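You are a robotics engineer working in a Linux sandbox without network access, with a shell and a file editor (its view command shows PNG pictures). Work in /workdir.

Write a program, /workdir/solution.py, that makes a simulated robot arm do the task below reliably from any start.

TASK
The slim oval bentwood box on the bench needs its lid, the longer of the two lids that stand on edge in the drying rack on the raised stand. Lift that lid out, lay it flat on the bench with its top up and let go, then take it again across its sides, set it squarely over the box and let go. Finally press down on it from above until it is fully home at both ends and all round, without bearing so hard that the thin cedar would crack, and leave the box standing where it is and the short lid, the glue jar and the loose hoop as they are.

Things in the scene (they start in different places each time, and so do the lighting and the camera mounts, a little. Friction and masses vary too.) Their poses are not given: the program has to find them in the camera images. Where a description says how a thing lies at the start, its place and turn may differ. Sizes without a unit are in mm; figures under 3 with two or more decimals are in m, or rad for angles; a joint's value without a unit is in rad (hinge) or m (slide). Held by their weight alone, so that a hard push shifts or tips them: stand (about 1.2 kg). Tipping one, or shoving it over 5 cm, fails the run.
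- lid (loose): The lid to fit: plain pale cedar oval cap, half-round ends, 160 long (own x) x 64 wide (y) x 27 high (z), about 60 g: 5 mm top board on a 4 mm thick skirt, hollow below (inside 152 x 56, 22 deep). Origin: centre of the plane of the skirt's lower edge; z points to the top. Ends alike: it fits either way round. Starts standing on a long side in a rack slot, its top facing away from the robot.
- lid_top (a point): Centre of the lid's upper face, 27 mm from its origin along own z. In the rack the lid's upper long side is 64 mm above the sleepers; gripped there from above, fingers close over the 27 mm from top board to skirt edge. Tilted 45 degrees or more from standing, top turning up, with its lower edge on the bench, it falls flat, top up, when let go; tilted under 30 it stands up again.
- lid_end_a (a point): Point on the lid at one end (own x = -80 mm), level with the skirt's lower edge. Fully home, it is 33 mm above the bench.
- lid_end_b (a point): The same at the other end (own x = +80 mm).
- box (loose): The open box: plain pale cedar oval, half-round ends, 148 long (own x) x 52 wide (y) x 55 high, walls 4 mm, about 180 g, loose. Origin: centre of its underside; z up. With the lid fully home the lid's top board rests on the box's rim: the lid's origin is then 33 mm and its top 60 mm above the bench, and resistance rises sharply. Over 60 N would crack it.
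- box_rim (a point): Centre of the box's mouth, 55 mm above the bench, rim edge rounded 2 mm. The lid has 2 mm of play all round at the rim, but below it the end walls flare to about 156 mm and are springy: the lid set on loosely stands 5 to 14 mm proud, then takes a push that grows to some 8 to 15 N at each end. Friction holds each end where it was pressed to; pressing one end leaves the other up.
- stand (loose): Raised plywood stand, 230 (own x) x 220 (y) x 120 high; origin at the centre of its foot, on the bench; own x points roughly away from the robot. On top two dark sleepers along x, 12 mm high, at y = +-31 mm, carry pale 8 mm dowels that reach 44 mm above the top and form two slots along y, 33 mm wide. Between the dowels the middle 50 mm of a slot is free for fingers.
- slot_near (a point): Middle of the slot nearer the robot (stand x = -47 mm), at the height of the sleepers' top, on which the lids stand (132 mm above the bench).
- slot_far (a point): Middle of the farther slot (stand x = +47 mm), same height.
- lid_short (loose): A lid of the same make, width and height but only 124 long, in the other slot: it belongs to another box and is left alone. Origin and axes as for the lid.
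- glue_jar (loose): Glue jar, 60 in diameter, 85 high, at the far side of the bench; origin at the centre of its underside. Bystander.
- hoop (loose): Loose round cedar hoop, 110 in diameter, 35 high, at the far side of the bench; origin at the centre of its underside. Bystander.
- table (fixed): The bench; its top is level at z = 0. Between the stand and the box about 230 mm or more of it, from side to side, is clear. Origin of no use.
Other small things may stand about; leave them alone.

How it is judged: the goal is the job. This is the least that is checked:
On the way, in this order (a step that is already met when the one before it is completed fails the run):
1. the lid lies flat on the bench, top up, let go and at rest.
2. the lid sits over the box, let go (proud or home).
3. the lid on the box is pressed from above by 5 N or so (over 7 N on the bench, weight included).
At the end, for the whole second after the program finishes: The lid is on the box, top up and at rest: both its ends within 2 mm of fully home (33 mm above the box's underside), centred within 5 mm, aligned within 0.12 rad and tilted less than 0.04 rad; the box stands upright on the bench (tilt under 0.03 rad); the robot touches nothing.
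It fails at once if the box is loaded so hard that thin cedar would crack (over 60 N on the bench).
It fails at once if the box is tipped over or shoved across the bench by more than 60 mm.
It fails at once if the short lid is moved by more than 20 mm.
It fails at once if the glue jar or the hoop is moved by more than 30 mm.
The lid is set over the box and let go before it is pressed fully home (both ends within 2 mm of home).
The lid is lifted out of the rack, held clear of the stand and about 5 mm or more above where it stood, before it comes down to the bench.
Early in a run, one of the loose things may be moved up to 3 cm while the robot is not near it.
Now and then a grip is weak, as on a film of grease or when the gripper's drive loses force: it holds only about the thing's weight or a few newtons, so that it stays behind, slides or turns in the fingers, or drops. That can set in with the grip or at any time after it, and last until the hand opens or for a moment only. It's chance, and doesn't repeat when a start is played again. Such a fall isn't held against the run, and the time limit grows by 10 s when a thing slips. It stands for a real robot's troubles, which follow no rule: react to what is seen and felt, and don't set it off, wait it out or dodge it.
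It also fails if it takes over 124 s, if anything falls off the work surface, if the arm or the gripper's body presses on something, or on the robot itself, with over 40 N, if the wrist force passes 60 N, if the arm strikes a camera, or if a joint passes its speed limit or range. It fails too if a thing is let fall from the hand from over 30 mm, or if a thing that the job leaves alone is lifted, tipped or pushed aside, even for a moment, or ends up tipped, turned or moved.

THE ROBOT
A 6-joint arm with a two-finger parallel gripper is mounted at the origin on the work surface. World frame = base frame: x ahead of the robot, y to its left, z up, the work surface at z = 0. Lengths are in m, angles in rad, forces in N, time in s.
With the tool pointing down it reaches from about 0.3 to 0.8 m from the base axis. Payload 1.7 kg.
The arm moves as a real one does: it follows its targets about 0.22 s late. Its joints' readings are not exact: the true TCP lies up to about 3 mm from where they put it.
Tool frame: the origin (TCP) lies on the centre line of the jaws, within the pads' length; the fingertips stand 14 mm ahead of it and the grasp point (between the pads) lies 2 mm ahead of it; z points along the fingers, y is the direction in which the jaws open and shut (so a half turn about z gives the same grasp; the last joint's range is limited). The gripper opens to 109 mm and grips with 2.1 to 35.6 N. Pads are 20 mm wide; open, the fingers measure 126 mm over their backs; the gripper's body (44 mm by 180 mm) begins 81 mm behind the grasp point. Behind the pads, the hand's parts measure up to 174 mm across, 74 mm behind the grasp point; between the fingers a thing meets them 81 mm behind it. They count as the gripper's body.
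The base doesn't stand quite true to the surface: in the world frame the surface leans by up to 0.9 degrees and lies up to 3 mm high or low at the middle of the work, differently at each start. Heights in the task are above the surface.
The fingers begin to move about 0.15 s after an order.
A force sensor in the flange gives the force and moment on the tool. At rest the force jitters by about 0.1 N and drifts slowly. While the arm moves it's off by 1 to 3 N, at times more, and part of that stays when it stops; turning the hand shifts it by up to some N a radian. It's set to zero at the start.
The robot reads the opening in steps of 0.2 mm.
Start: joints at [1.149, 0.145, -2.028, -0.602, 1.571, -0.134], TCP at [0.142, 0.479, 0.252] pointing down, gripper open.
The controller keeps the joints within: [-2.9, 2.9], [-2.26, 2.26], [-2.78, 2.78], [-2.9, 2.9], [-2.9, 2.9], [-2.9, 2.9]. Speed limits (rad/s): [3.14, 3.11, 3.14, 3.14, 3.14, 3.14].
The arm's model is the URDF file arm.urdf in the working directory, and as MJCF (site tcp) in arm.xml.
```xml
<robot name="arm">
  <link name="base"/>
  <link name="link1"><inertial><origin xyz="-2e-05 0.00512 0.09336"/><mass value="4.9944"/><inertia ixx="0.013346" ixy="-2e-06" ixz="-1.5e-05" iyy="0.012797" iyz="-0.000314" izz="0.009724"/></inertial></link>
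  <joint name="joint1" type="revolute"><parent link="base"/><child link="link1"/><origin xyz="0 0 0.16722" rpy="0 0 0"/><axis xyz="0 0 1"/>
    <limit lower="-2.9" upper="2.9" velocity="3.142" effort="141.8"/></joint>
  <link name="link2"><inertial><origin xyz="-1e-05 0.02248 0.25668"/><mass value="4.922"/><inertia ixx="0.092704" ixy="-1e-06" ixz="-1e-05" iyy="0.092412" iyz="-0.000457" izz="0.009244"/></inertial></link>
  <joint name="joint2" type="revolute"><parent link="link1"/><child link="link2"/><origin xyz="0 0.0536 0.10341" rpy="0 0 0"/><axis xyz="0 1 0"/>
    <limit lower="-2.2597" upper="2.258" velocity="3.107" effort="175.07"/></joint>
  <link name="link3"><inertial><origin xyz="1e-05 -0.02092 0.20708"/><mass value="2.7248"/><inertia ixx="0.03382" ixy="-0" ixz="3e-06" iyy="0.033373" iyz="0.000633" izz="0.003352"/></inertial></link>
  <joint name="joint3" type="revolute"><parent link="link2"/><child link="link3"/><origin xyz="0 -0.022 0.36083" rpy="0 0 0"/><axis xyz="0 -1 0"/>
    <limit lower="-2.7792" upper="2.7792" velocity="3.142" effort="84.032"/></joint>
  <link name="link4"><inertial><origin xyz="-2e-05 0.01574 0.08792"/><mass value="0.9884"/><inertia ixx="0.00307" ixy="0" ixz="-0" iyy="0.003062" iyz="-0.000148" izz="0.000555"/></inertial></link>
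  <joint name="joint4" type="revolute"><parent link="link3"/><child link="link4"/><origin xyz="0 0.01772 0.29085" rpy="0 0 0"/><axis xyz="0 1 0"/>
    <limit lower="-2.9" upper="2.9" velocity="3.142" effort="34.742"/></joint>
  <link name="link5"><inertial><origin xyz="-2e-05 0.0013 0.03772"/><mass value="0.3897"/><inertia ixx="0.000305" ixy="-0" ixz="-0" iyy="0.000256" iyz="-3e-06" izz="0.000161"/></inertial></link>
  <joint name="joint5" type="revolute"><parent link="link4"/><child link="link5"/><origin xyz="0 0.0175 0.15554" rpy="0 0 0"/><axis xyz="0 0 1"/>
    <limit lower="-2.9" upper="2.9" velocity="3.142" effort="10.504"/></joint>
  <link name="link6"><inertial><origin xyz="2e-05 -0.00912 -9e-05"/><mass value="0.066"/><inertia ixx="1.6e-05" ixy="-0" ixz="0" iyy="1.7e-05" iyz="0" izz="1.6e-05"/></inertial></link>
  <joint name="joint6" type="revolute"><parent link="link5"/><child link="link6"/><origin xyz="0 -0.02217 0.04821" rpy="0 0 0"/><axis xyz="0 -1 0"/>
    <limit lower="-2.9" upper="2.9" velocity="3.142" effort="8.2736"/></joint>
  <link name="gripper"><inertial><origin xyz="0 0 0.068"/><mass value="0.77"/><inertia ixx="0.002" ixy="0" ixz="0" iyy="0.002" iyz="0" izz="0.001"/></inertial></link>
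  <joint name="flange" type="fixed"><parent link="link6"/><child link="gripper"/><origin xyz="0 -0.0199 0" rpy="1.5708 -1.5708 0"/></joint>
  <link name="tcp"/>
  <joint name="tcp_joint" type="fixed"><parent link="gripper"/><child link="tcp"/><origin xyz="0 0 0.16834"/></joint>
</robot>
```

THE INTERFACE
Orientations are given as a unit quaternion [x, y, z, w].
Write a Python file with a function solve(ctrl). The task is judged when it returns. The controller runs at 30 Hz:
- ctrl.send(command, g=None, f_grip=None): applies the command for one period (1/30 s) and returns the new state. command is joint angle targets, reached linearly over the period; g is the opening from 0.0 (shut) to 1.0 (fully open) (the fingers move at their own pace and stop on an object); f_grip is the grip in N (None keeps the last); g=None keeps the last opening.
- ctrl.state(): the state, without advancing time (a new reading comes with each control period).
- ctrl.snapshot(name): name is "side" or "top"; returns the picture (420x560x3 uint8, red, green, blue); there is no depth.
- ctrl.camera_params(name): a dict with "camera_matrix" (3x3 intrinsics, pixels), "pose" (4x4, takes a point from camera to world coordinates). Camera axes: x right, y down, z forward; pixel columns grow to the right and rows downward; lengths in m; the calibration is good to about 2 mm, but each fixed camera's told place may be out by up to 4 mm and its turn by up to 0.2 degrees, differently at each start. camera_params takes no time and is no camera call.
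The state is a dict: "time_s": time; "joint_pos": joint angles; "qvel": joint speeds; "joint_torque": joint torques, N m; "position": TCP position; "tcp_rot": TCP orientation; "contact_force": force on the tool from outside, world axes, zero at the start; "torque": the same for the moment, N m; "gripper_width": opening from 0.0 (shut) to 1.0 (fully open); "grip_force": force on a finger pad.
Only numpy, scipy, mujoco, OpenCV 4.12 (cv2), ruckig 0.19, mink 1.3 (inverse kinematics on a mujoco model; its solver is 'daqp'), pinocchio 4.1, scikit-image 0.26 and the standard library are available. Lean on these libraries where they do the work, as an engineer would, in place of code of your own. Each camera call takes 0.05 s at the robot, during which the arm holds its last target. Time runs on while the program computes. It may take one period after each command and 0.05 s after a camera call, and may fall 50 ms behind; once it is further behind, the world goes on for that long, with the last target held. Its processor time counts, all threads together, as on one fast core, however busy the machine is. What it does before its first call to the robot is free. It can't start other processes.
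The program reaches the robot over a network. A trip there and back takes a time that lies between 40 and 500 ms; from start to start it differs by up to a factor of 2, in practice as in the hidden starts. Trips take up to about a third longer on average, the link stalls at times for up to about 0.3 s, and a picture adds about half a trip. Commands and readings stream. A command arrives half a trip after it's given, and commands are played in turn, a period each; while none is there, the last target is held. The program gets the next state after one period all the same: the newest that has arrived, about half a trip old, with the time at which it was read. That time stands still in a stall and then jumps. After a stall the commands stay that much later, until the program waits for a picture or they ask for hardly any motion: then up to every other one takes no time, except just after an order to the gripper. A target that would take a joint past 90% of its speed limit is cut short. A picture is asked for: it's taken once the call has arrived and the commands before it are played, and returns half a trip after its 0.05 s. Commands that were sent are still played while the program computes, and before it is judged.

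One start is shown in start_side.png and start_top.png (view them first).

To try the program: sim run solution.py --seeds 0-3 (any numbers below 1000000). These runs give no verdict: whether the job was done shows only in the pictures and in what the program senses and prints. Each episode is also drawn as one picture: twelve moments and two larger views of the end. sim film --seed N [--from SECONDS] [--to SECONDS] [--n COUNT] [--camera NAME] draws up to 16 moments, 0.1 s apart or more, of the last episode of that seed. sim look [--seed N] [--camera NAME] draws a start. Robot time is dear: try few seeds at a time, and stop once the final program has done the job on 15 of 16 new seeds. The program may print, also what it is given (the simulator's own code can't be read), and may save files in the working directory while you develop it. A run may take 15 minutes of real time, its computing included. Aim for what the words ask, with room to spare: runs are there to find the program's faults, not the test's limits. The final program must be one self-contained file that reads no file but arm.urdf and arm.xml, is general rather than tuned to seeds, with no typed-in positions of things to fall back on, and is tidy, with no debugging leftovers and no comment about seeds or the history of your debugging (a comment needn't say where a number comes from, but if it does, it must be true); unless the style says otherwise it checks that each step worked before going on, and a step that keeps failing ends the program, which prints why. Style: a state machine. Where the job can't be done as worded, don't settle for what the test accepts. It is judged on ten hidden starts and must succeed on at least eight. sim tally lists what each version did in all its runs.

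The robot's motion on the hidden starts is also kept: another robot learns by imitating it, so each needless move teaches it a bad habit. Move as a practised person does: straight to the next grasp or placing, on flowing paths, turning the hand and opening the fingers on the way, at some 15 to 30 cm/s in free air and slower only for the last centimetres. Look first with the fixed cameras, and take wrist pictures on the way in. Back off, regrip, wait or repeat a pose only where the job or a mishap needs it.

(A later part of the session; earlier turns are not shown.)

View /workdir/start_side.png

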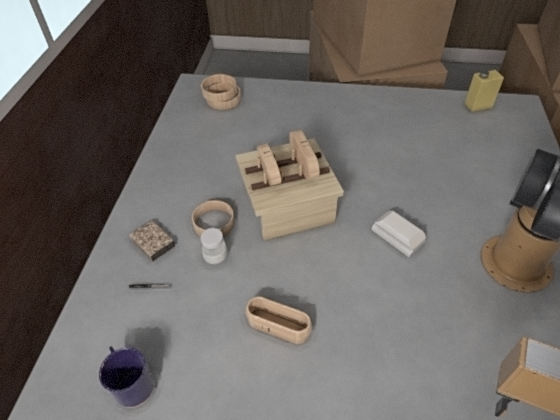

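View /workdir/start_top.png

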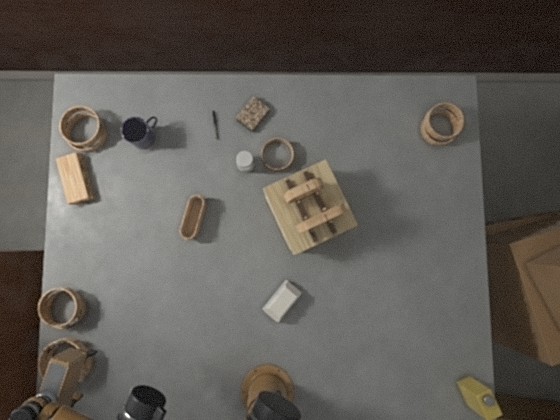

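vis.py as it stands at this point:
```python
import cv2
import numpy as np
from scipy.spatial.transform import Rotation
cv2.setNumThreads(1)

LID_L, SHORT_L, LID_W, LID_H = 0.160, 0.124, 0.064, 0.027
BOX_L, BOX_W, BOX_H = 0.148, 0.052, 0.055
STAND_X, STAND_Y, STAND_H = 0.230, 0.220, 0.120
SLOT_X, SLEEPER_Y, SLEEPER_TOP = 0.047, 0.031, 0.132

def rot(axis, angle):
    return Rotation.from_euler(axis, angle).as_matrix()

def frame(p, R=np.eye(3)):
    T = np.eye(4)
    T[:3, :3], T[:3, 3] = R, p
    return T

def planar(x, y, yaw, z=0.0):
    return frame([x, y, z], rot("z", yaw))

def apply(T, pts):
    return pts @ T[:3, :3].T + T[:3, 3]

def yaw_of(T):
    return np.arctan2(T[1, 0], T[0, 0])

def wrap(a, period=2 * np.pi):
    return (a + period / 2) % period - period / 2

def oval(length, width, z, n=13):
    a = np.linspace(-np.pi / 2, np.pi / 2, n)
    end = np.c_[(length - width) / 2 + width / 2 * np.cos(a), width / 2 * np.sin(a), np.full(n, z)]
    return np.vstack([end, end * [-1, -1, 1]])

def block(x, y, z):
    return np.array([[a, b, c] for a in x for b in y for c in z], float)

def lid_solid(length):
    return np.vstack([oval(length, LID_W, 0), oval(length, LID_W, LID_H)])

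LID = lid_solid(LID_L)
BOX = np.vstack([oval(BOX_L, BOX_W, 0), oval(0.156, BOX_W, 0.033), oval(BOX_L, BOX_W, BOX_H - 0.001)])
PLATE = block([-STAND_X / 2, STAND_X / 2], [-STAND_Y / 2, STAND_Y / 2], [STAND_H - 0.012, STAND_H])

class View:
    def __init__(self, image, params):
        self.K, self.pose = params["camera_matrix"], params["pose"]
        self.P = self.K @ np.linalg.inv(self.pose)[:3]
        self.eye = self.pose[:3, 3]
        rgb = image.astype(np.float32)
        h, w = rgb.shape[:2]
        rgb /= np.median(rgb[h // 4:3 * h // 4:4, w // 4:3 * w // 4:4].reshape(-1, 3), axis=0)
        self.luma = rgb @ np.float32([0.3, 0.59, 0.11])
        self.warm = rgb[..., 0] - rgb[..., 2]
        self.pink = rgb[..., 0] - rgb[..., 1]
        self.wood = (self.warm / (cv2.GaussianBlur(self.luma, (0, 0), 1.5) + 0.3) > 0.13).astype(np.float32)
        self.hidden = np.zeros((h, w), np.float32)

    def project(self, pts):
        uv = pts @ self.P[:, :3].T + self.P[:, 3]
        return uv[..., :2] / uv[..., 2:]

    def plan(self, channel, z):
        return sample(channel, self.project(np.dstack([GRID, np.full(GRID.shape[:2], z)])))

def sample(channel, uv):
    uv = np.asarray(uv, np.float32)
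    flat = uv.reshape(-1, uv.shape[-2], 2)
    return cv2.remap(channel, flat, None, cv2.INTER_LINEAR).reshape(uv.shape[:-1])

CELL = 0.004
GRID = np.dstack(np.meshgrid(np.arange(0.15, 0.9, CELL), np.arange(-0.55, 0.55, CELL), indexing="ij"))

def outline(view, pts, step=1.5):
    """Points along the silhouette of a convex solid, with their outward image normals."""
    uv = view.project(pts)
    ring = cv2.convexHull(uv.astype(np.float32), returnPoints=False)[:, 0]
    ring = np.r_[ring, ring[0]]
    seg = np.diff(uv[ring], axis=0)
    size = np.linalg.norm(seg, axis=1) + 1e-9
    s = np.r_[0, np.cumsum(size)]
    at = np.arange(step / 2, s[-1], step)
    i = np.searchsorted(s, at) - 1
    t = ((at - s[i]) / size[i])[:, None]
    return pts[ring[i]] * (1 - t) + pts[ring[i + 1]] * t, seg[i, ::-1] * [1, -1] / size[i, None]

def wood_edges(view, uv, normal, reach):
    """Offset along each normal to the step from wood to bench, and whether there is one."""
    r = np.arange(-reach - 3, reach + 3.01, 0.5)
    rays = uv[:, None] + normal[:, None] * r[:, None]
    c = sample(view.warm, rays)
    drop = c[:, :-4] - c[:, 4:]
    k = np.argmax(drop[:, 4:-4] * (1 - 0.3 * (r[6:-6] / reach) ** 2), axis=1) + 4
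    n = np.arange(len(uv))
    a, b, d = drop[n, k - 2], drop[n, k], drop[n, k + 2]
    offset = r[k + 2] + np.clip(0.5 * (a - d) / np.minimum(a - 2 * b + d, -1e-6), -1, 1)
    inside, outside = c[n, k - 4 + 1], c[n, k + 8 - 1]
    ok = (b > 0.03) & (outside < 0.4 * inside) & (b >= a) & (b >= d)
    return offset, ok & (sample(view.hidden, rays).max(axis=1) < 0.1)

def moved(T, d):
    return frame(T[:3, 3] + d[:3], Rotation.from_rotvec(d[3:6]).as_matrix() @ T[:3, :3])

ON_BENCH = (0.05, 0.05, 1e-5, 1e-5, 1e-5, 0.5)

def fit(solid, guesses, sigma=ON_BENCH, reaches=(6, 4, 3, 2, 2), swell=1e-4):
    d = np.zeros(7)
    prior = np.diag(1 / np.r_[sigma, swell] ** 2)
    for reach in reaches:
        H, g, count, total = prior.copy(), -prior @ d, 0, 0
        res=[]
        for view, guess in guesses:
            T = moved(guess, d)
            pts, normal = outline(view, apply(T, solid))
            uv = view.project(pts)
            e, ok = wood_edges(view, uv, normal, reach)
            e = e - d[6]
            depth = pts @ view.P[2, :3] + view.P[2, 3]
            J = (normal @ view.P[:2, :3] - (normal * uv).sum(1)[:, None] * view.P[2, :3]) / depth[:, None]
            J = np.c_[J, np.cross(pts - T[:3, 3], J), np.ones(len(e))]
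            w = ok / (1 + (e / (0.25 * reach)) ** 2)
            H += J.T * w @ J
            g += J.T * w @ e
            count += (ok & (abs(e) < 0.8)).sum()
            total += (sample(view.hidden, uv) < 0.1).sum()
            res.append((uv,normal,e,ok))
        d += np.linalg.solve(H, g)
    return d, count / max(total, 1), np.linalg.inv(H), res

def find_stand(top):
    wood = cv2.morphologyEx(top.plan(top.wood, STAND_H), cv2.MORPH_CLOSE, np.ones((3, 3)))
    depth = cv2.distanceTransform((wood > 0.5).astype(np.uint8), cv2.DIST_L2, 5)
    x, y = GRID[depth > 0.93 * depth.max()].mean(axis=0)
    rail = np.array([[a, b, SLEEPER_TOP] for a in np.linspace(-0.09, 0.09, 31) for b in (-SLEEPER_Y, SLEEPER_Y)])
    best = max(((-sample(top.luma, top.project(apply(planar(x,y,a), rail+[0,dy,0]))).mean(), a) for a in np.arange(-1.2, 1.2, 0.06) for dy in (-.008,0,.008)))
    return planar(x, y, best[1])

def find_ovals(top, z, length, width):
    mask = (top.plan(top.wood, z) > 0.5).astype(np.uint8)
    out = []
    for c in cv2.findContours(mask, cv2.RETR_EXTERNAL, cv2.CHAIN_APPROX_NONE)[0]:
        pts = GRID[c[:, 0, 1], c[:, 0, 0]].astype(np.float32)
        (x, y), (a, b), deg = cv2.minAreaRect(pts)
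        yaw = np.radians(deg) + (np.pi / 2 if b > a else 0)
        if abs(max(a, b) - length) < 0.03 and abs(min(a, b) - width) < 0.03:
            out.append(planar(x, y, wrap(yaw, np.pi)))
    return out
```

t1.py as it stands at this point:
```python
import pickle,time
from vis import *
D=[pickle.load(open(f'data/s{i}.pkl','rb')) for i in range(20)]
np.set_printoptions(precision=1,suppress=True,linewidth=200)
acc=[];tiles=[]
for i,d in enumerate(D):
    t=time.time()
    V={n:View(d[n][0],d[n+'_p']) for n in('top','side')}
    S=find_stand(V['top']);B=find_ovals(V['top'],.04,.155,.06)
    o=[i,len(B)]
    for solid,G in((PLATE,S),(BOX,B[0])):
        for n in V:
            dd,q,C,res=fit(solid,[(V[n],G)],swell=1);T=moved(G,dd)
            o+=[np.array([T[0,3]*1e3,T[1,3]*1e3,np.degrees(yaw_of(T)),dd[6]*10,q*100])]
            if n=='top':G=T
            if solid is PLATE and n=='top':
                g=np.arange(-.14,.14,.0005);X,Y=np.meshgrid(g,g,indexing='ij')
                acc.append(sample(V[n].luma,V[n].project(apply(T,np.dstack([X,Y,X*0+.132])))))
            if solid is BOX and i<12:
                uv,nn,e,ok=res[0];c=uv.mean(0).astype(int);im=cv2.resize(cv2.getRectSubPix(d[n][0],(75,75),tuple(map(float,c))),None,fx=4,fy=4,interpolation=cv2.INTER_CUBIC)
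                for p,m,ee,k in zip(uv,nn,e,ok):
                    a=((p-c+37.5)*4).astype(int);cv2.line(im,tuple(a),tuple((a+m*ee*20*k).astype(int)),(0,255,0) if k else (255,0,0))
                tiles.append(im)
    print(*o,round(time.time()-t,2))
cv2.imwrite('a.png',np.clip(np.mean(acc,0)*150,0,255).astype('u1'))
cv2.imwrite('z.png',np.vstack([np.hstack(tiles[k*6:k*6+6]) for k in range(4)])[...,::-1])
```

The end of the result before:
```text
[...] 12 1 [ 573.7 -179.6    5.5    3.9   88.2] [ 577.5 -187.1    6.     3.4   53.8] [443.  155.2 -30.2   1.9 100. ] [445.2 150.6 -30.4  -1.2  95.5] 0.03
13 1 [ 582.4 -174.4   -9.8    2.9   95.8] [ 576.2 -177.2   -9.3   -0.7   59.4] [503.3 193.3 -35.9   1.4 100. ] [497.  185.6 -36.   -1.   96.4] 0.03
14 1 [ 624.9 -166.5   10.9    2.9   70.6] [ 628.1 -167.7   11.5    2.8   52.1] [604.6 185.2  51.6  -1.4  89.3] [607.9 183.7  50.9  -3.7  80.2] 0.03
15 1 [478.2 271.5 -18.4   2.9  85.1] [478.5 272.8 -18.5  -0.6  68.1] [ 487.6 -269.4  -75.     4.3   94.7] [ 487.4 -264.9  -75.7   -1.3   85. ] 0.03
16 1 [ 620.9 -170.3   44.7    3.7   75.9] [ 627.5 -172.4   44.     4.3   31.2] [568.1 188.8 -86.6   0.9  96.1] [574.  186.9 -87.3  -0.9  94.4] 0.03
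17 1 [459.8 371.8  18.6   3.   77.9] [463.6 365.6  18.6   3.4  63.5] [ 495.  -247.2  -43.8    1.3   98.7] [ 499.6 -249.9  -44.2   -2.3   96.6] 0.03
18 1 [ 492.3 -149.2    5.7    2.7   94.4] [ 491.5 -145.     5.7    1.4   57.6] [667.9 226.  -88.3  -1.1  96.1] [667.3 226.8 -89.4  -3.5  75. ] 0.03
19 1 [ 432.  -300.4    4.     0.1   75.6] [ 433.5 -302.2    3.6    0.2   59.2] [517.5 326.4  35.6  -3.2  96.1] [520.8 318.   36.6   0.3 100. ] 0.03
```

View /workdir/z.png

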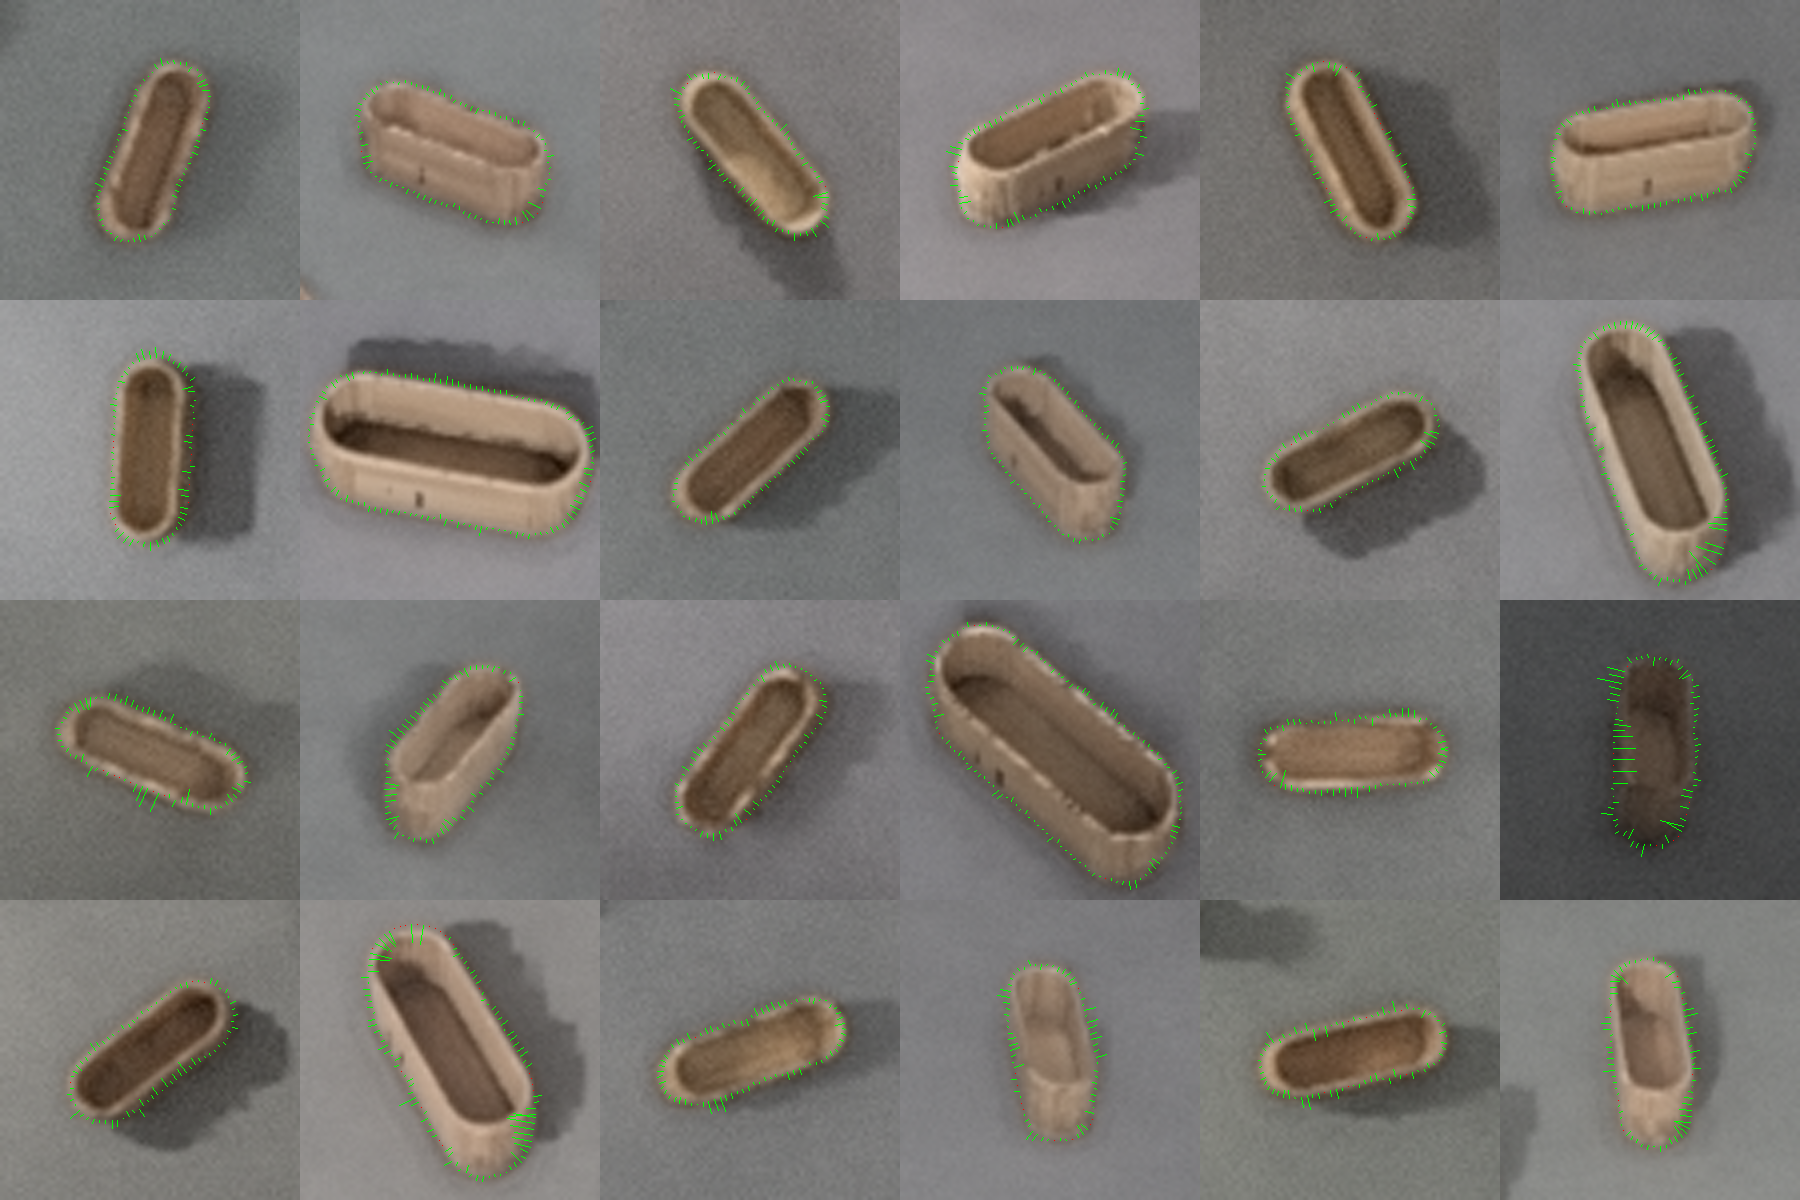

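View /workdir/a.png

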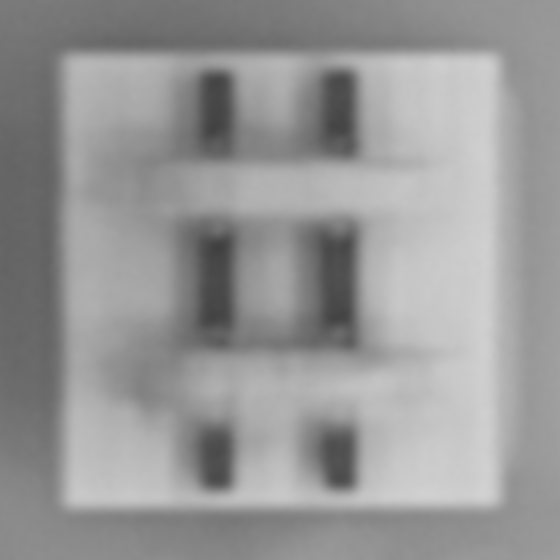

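```bash
cd /workdir; python - <<'E'
s=open('vis.py').read()
a=s.index('def wood_edges');b=s.index('def moved')
s=s[:a]+'''COLOUR_BLUR = 1.5
def vertex(cost, lo=1):
    n = np.arange(len(cost))
    k = np.clip(np.argmin(cost, axis=1), 1, cost.shape[1] - 2)
    a, b, c = cost[n, k - 1], cost[n, k], cost[n, k + 1]
    return k, k + np.clip(0.5 * (a - c) / np.maximum(a - 2 * b + c, 1e-9), -1, 1), (b <= a) & (b <= c)

def wood_edges(view, uv, normal, reach):
    r = np.arange(-reach - 3, reach + 3.01, 0.5)
    c = sample(view.warm, uv[:, None] + normal[:, None] * r[:, None])
    drop = (c[:, :-4] - c[:, 4:])[:, 4:-4]
    k, _, ok = vertex(-drop * (1 - 0.3 * (r[6:-6] / reach) ** 2))
    n = np.arange(len(uv))
    ok &= (drop[n, k] > 0.025) & (c[n, k + 12] < 0.4 * c[n, k])
    coarse = r[k + 6]
    r = np.arange(-6, 6.01, 0.5)
    rays = uv[:, None] + normal[:, None] * (coarse[:, None] + r)[..., None]
    c, luma = sample(view.warm, rays)[:, 7:-4], sample(view.luma, rays)
    blur = np.exp(-0.5 * ((r[:, None] - r[7:-4]) / COLOUR_BLUR) ** 2)
    cuts = np.arange(-2, 2.01, 0.5)
    model = (luma[:, None] * np.clip(cuts[:, None] - r + 0.5, 0, 1)) @ (blur / blur.sum(axis=0))
    model -= model.mean(axis=2, keepdims=True)
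    match = (model * c[:, None]).sum(axis=2) / (np.linalg.norm(model, axis=2) + 1e-9)
    _, k, found = vertex(-match)
    return coarse + cuts[0] + 0.5 * k, ok & found & (sample(view.hidden, rays[:, 6:-6]).max(axis=1) < 0.1)

def dark_edges(view, uv, normal, reach):
    r = np.arange(-reach - 1, reach + 1.01, 0.5)
    rays = uv[:, None] + normal[:, None] * r[:, None]
    c = sample(view.luma, rays)
    k, at, ok = vertex(c[:, :-4] - c[:, 4:])
    n = np.arange(len(uv))
    return r[2] + 0.5 * at, ok & (c[n, k] < 0.65 * c[n, k + 4]) & (sample(view.hidden, rays).max(axis=1) < 0.1)

SLEEPERS = [block([-0.105, 0.105], [y - 0.008, y + 0.008], [STAND_H, SLEEPER_TOP]) for y in (-SLEEPER_Y, SLEEPER_Y)]
STAND_MODEL = [(PLATE, wood_edges)] + [(s, dark_edges) for s in SLEEPERS]
BOX_MODEL = [(BOX, wood_edges)]
LID_MODEL = [(LID, wood_edges)]

'''+s[b:]
s=s.replace("def fit(solid,","def fit(model,").replace("""        for view, guess in guesses:
""","""        for (view, guess), (solid, edges) in itertools.product(guesses, model):
""").replace("e, ok = wood_edges(","e, ok = edges(").replace("import cv2","import itertools\nimport cv2")
s+='''
def racked(x, y):
    """Pose in the stand's frame of a lid standing in the slot at x, its top facing +x."""
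    return frame([x - LID_H / 2, y, SLEEPER_TOP + LID_W / 2], np.array([[0, 0, 1], [1, 0, 0], [0, 1, 0.0]]))

SHIFTS = np.arange(-0.03, 0.0301, 0.002)
def rack_scores(view, stand, x, length):
    T = stand @ racked(x, 0)
    pts, normal = outline(view, apply(T, lid_solid(length)))
    dx = np.arange(-0.003, 0.0031, 0.0015)
    move = dx[:, None, None] * stand[:3, 0] + SHIFTS[:, None] * stand[:3, 1]
    uv = view.project(pts + move[:, :, None])
    def step(ch, h): return sample(ch, uv - h * normal) - sample(ch, uv + h * normal)
    seen = sample(view.hidden, uv) < 0.1
    L = np.minimum(abs(step(view.luma, 1.0)), 0.25)
    P = np.clip(step(view.pink, 1.5), -0.05, 0.05)
    return (L*seen).sum(-1), (P*seen).sum(-1), len(pts)
'''
open('vis.py','w').write(s)
E
cat > t1.py <<'E'
import pickle,time,vis
from vis import *
D=[pickle.load(open(f'data/s{i}.pkl','rb')) for i in range(20)]
np.set_printoptions(precision=2,suppress=True,linewidth=200)
for bl in (1.0,1.2,1.4,1.6,1.8,2.1):
  vis.COLOUR_BLUR=bl;R=[]
  for i,d in enumerate(D):
    V={n:View(d[n][0],d[n+'_p']) for n in('top','side')}
    S=find_stand(V['top']);B=find_ovals(V['top'],.04,.155,.06)
    o=[]
    for solid,G in((STAND_MODEL,S),(BOX_MODEL,B[0])):
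        for n in V:
            dd,q,C,res=fit(solid,[(V[n],G)],swell=1);T=moved(G,dd)
            uv,nn,e,ok=res[0]
            o+=[np.array([T[0,3]*1e3,T[1,3]*1e3,np.degrees(yaw_of(T)),dd[6],q,np.median(abs(e[ok]))])]
            if n=='top':G=T
    R.append(o)
  R=np.array(R);print(bl,'swell',R[:,:,3].mean(0),R[:,:,3].std(0),'q',R[:,:,4].mean(0),'res',R[:,:,5].mean(0),'dd',((R[:,0]-R[:,1])-(R[:,2]-R[:,3]))[:,:3].std(0),(R[:,2]-R[:,3])[:,2].std())
E
python t1.py
```

```text
1.0 swell [0.69 0.08 0.35 0.29] [0.18 0.26 0.28 0.26] q [0.5  0.45 0.99 0.96] res [0.26 0.53 0.19 0.21] dd [1.93 3.77 0.76] 0.6813823407833318
1.2 swell [0.62 0.04 0.28 0.23] [0.18 0.24 0.25 0.23] q [0.51 0.46 0.99 0.97] res [0.25 0.5  0.18 0.2 ] dd [1.81 3.73 0.71] 0.629393459984957
1.4 swell [0.54 0.   0.19 0.16] [0.19 0.23 0.22 0.21] q [0.52 0.47 0.99 0.98] res [0.24 0.46 0.17 0.19] dd [1.73 3.74 0.67] 0.5560485475497621
1.6 swell [ 0.46 -0.04  0.1   0.09] [0.19 0.22 0.21 0.19] q [0.53 0.49 0.99 0.98] res [0.23 0.42 0.17 0.17] dd [1.65 3.76 0.64] 0.530896730434618
1.8 swell [ 0.37 -0.1   0.    0.  ] [0.19 0.21 0.2  0.17] q [0.54 0.49 1.   0.99] res [0.22 0.39 0.16 0.17] dd [1.6  3.82 0.6 ] 0.5003050779997881
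2.1 swell [ 0.22 -0.2  -0.17 -0.15] [0.19 0.19 0.19 0.16] q [0.56 0.5  1.   0.99] res [0.21 0.34 0.17 0.18] dd [1.55 3.89 0.54] 0.4671312158032992
```

```bash
cd /workdir; sed -i 's/^COLOUR_BLUR = 1.5/COLOUR_BLUR = 1.8/' vis.py; cat > t2.py <<'E'
import pickle,time,vis
from vis import *
D=[pickle.load(open(f'data/s{i}.pkl','rb')) for i in range(20)]
np.set_printoptions(precision=2,suppress=True,linewidth=200)
tiles=[]
for i,d in enumerate(D):
    t=time.time()
    V={n:View(d[n][0],d[n+'_p']) for n in('top','side')}
    G=find_stand(V['top']);S={}
    for n in V:
        G=S[n]=moved(G,fit(STAND_MODEL,[(V[n],G)],reaches=(5,4,3,2,2,2))[0])
    sc={(n,x,l):rack_scores(V[n],S[n],x,l) for n in V for x in(-SLOT_X,SLOT_X) for l in(LID_L,SHORT_L)}
    o=[]
    def H(f):
        b={(x,l):f(x,l) for x in(-SLOT_X,SLOT_X) for l in(LID_L,SHORT_L)}
        m=b[-SLOT_X,LID_L].max()+b[SLOT_X,SHORT_L].max()-b[SLOT_X,LID_L].max()-b[-SLOT_X,SHORT_L].max()
        return m,b
    for n in V:
        for c in(0,1): 
            m,b=H(lambda x,l:sc[n,x,l][c]/sc[n,x,l][2]*(100,400)[c]);x=-SLOT_X*np.sign(m);o+=[f'{m:6.2f}/{SHIFTS[b[x,LID_L].max(0).argmax()]*1e3:3.0f}']
    m,b=H(lambda x,l:sum((sc[n,x,l][0]*100+sc[n,x,l][1]*400)/sc[n,x,l][2] for n in V))
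    x=-SLOT_X*np.sign(m);ys=[SHIFTS[b[k].max(0).argmax()] for k in((x,LID_L),(-x,SHORT_L))]
    print(i,*o,round(m,2),np.array(ys)*1e3,round(time.time()-t,2))
    for n in V:
        c=V[n].project(apply(S[n],np.array([[0,0,.16]])))[0];im=cv2.resize(cv2.getRectSubPix(d[n][0],(90,90),tuple(map(float,c))),None,fx=3,fy=3,interpolation=cv2.INTER_CUBIC)
        for xx,l,y in((x,LID_L,ys[0]),(-x,SHORT_L,ys[1])):
            for p in V[n].project(outline(V[n],apply(S[n]@racked(xx,y),lid_solid(l)),2)[0]):
                cv2.circle(im,tuple(((p-c+45)*3).astype(int)),1,(0,255,0) if l==LID_L else (0,0,255),-1)
        tiles.append(im)
cv2.imwrite('z.png',np.vstack([np.hstack(tiles[k*8:k*8+8]) for k in range(5)])[...,::-1])
E
python t2.py
```

View /workdir/z.png

```text
Traceback (most recent call last):
  File "/workdir/t2.py", line 20, in <module>
    m,b=H(lambda x,l:sc[n,x,l][c]/sc[n,x,l][2]*(100,400)[c]);x=-SLOT_X*np.sign(m);o+=[f'{m:6.2f}/{SHIFTS[b[x,LID_L].max(0).argmax()]*1e3:3.0f}']
                                                                                                         ~^^^^^^^^^
KeyError: (np.float32(-0.047), 0.16)
```

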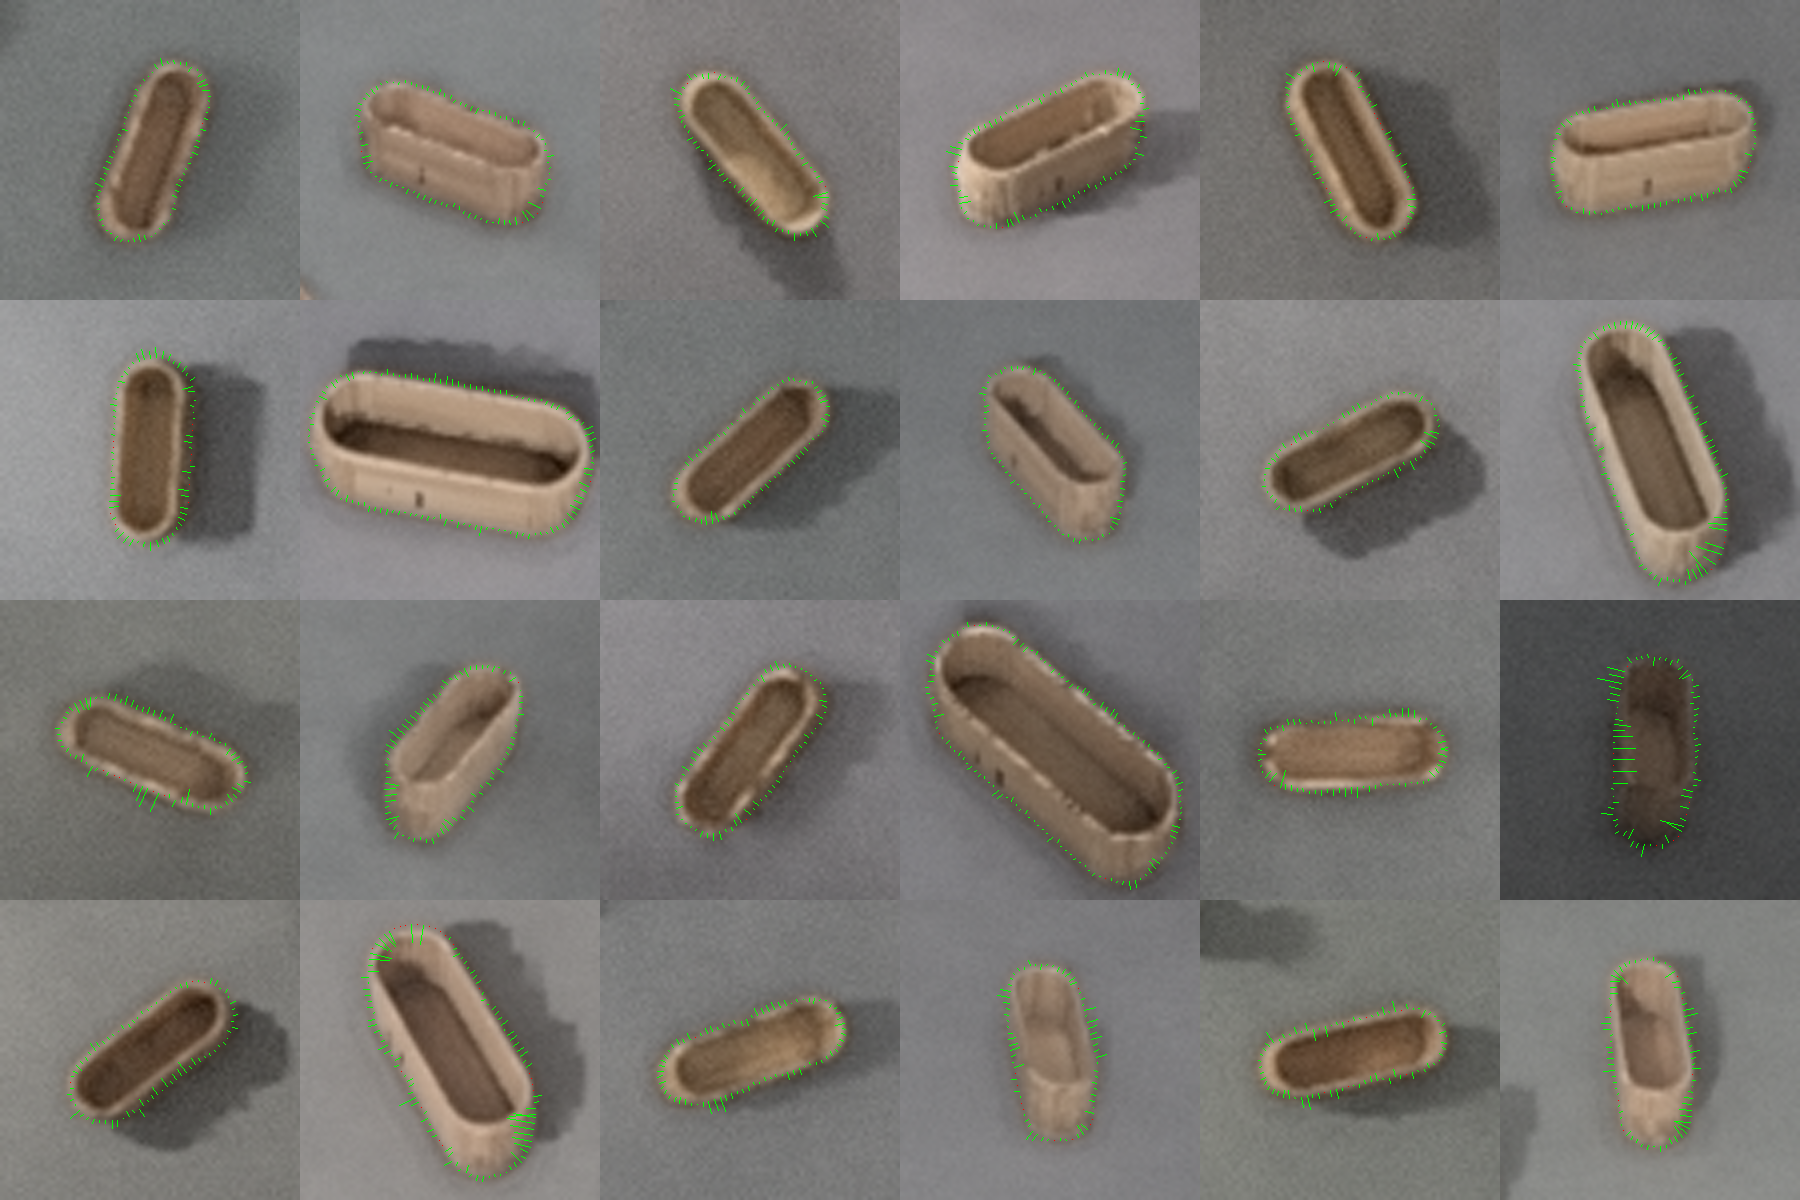

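```bash
cd /workdir; sed -i 's/np.sign(m)/float(np.sign(m))/g' t2.py; python t2.py
```

View /workdir/z.png

```text
0   0.33/ 12   2.79/ 10   1.31/  2   5.11/  2 14.36 [6. 2.] 0.03
1   0.04/ 16   3.42/ 10   3.34/  6   4.56/  4 14.87 [6. 0.] 0.04
2   0.20/-18  -0.94/ 12  -0.58/  0  -4.30/ -2 -8.71 [0. 2.] 0.03
3   0.88/ -2   2.44/ -4   6.83/ -2   2.94/ -8 18.51 [-2.  2.] 0.03
4  -0.09/-16  -1.96/ 18  -0.27/  4  -3.94/  4 -7.3 [4. 8.] 0.03
5   1.76/  0  -1.03/-16   7.61/  6   1.57/  0 13.95 [4. 4.] 0.03
6  -2.94/  4  -2.56/ 14  -3.91/  2  -3.46/  0 -15.01 [ 4. -6.] 0.03
7   0.48/-14   0.95/ -8   5.37/ -4   2.94/-10 14.99 [-6. -2.] 0.03
8   0.40/  0   2.86/ -4   5.63/ -4   4.73/ -8 14.61 [-4.  2.] 0.03
9   1.02/-12  -2.31/  6  -4.43/  8  -3.26/  2 -12.45 [6. 0.] 0.03
10  -1.20/  2  -1.51/ 16  -4.17/  4  -4.43/  0 -13.22 [2. 6.] 0.03
11  -2.65/  0  -2.62/  8  -3.85/ -2  -7.55/ -2 -16.73 [-2.  0.] 0.03
12   1.01/ -8   0.50/ -8   1.54/ -6   3.15/ -8 7.93 [-6. -2.] 0.03
13   0.53/ -4  -1.04/-20   7.45/ -4   2.11/-10 11.93 [-6.  2.] 0.03
14  -0.30/-18   0.66/  6   1.36/  8   2.90/  4 4.44 [6. 0.] 0.03
15   0.74/ 16  -1.92/  8  -2.46/ -2  -0.92/ -8 -3.11 [-4.  4.] 0.03
16   1.95/ -4   0.43/-12   4.31/ -4   6.98/ -8 16.93 [-6.  2.] 0.03
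17  -1.62/-22   1.44/  6   2.01/ -6   3.61/ -8 9.88 [-6.  2.] 0.03
18  -0.13/  4  -0.06/-26  -3.13/  4  -0.75/ -4 -3.16 [ 4. -4.] 0.03
19  -0.63/-12  -3.69/ -2  -4.56/  2  -5.19/ -4 -14.93 [2. 6.] 0.03
```

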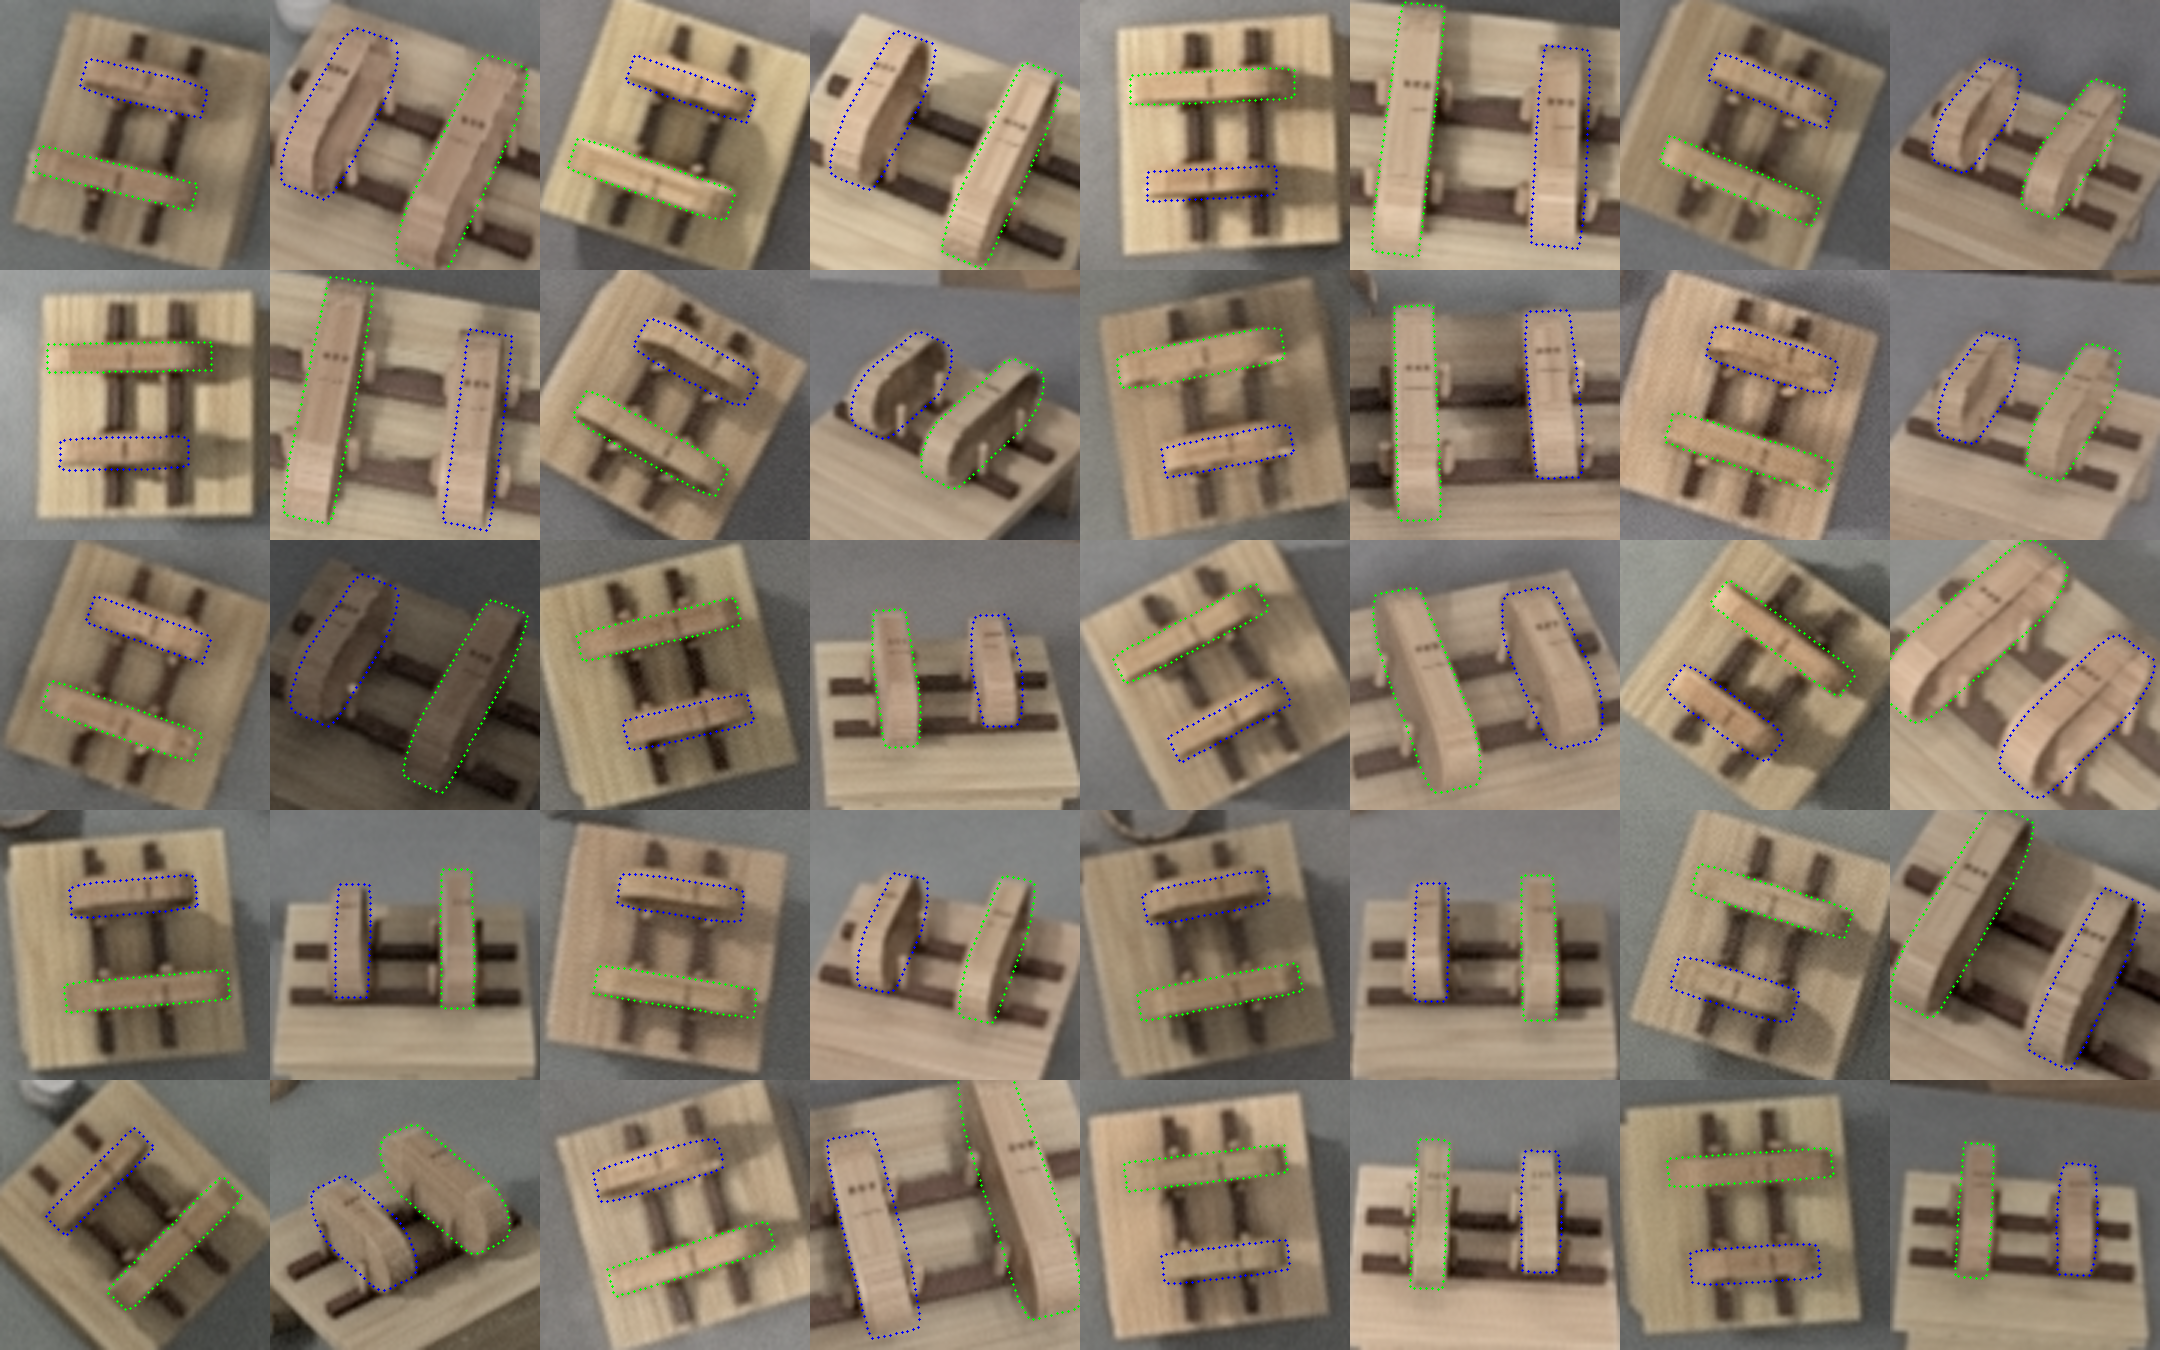

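```bash
cd /workdir; cat > mot.py <<'E'
import mujoco
DT = 1 / 30
OPENING = 0.109

def tool_frame(pose):
    x, y, z, yaw, tilt = pose
    c, s, ct, st = np.cos(yaw), np.sin(yaw), np.cos(tilt), np.sin(tilt)
    return frame([x, y, z], [[c, s * ct, -s * st], [s, -c * ct, c * st], [0, -st, -ct]])

class Kinematics:
    def __init__(self):
        self.m = mujoco.MjModel.from_xml_path("arm.xml")
        self.d = mujoco.MjData(self.m)
    def forward(self, q):
        self.d.qpos[:] = q
        mujoco.mj_kinematics(self.m, self.d)
        return frame(self.d.site_xpos[0], self.d.site_xmat[0].reshape(3, 3))
    def inverse(self, pose, q):
        goal, q, J = tool_frame(pose), np.array(q), np.zeros((6, 6))
        for _ in range(30):
            T = self.forward(q)
            e = np.r_[goal[:3, 3] - T[:3, 3], cv2.Rodrigues(goal[:3, :3] @ T[:3, :3].T)[0][:, 0]]
            if np.abs(e).max() < 2e-5:
                return q
            mujoco.mj_comPos(self.m, self.d)
            mujoco.mj_jacSite(self.m, self.d, J[:3], J[3:], 0)
            dq = J.T @ np.linalg.solve(J @ J.T + 1e-6 * np.eye(6), e)
            q += dq / max(1, np.abs(dq).max() / 0.4)
        return None

def path(start, goals, blend=0.45):
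    legs, t, at = [], 0.0, np.array(start, float)
    for goal in goals:
        d = goal - at
        dist = np.linalg.norm(d[:3])
        T = max(0.3, 0.35+dist / 0.27, np.sqrt(dist * 5), 0.3 + abs(d[3]) / 1.2, 0.3 + abs(d[4]) / 0.9)
        if legs: t -= blend * min(T, legs[-1][1])
        legs.append((t, T, d)); t += T; at = goal
    ts = np.arange(DT, t + DT, DT)
    out = np.tile(np.array(start, float), (len(ts), 1))
    for t0, T, d in legs:
        u = np.clip((ts - t0) / T, 0, 1)[:, None]
        out += d * u ** 3 * (10 - 15 * u + 6 * u * u)
    return out
E
cat > ex.py <<'E'
import pickle
def solve(ctrl):
    K=Kinematics();s=ctrl.state();q=s['joint_pos'].copy();T=K.forward(q);pose=np.r_[T[:3,3],yaw_of(T),0]
    log=[];pics=[]
    def go(P,g=None,f=None,stop=None):
        nonlocal q,pose
        for p in P:
            q=K.inverse(p,q);pose=p.copy();s=ctrl.send(q,None if g is None else g/OPENING,f);log.append((p,s))
            if stop and stop(s): return s
    def hold(t,**k): go([pose]*int(t*30),**k)
    def look():
        r={n:(ctrl.snapshot(n),ctrl.camera_params(n)) for n in('top','side')};pics.append((r,ctrl.state()));return {n:View(*r[n]) for n in r}
    def down(v,F,lim):
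        hold(.5);f0=ctrl.state()['contact_force'][2]
        return go([pose-[0,0,z,0,0] for z in np.arange(0,lim,v/30)],stop=lambda s:s['contact_force'][2]-f0>F)
    V=look()
    G=find_stand(V['top']);S={};B={};b=find_ovals(V['top'],.04,.155,.06)[0]
    for n in V:
        G=S[n]=moved(G,fit(STAND_MODEL,[(V[n],G)])[0]);b=B[n]=moved(b,fit(BOX_MODEL,[(V[n],b)])[0])
    S=(S['top']+S['side'])/2;Bm=(B['top']+B['side'])/2
    p=apply(S,np.array([-SLOT_X,.006,.192]));yaw=yaw_of(S)+np.pi/2
    g=np.r_[p,yaw,0];Z=np.array([0,0,1,0,0.])
    go(path(pose,[g+.05*Z]),g=.06);look()
    go(path(pose,[g]));hold(.1);hold(1.2,g=0,f=20)
    t=np.radians(50);lay=np.r_[.53,-.03,.049,0,t*-1]
    lay[3]=0;lay[4]=-t
    lay[3]=np.pi;
    # heading of the top: +y
    lay=np.r_[.53,-.0,.049,np.pi,-t] if 0 else lay
    go(path(pose,[g+.08*Z,np.r_[.53,0,.2,0,0]]))
    lay=np.r_[.53,-.03,.049,0,-t]
    go(path(pose,[lay+.012*Z]));s=down(.008,4,.022);print('touch',s and s['position']);hold(.7);look()
    hold(.6,g=.06);d=np.r_[tool_frame(pose)[:3,2],0,0]
    go(path(pose,[pose-.04*d]));look()
    go(path(pose,[np.r_[.53,-.035,.08,0,0]]),g=.095);hold(.3);V=look()
    L=planar(.53,-.035,0);L=moved(L,fit(LID_MODEL,[(V['side'],L)])[0]);print(L)
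    g=np.r_[L[:2,3],.02,yaw_of(L),0];go(path(pose,[g]));hold(1.2,g=0)
    h=np.r_[B['side'][:2,3],.02+.07,yaw_of(Bm),0]
    go(path(pose,[g+.07*Z,h]));hold(.4);look()
    go(path(pose,[h-.01*Z]));s=down(.008,4,.03);print('touch',s and s['position']);hold(.7);look();hold(.7,g=.09)
    go(path(pose,[h]));hold(1.2,g=0);look()
    ax=np.r_[Bm[:3,0],0,0]
    for e in(-1,1):
        go(path(pose,[h+e*.05*ax+.005*Z]));s=down(.003,20,.03);print('press',s and s['position']);hold(1);go(path(pose,[pose+.02*Z]))
    go(path(pose,[pose+.1*Z]));look()
    pickle.dump((log,pics),open('/workdir/ex.pkl','wb'))
E
cat vis.py mot.py ex.py > e1.py; sim run e1.py --seeds 0 --film; ls pics
```

```text
seed 0: ran (53.56 s)
  peaks (forces smoothed over 0.04 s; joint_speed as a share of its limit): {'wrist_N': 28.75, 'joint_speed': 0.38}
  printed:
    touch [ 0.53043215 -0.03017188  0.05000483]
    [[ 9.96227433e-01 -8.67807732e-02  6.83115618e-11  5.24767877e-01]
     [ 8.67807732e-02  9.96227433e-01  1.27515913e-09 -2.42433175e-02]
     [-1.78713147e-10 -1.26442037e-09  1.00000000e+00  2.38617636e-09]
     [ 0.00000000e+00  0.00000000e+00  0.00000000e+00  1.00000000e+00]]
    touch [ 0.59605771 -0.2689302   0.07459913]
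    press [ 0.55079752 -0.25247875  0.07691466]
    press [ 0.64458924 -0.28711714  0.07676252]
seed 0 drawn, picture: /workdir/pics/film_23_0.png
1 run
film_23_0.png
look_1.png
```

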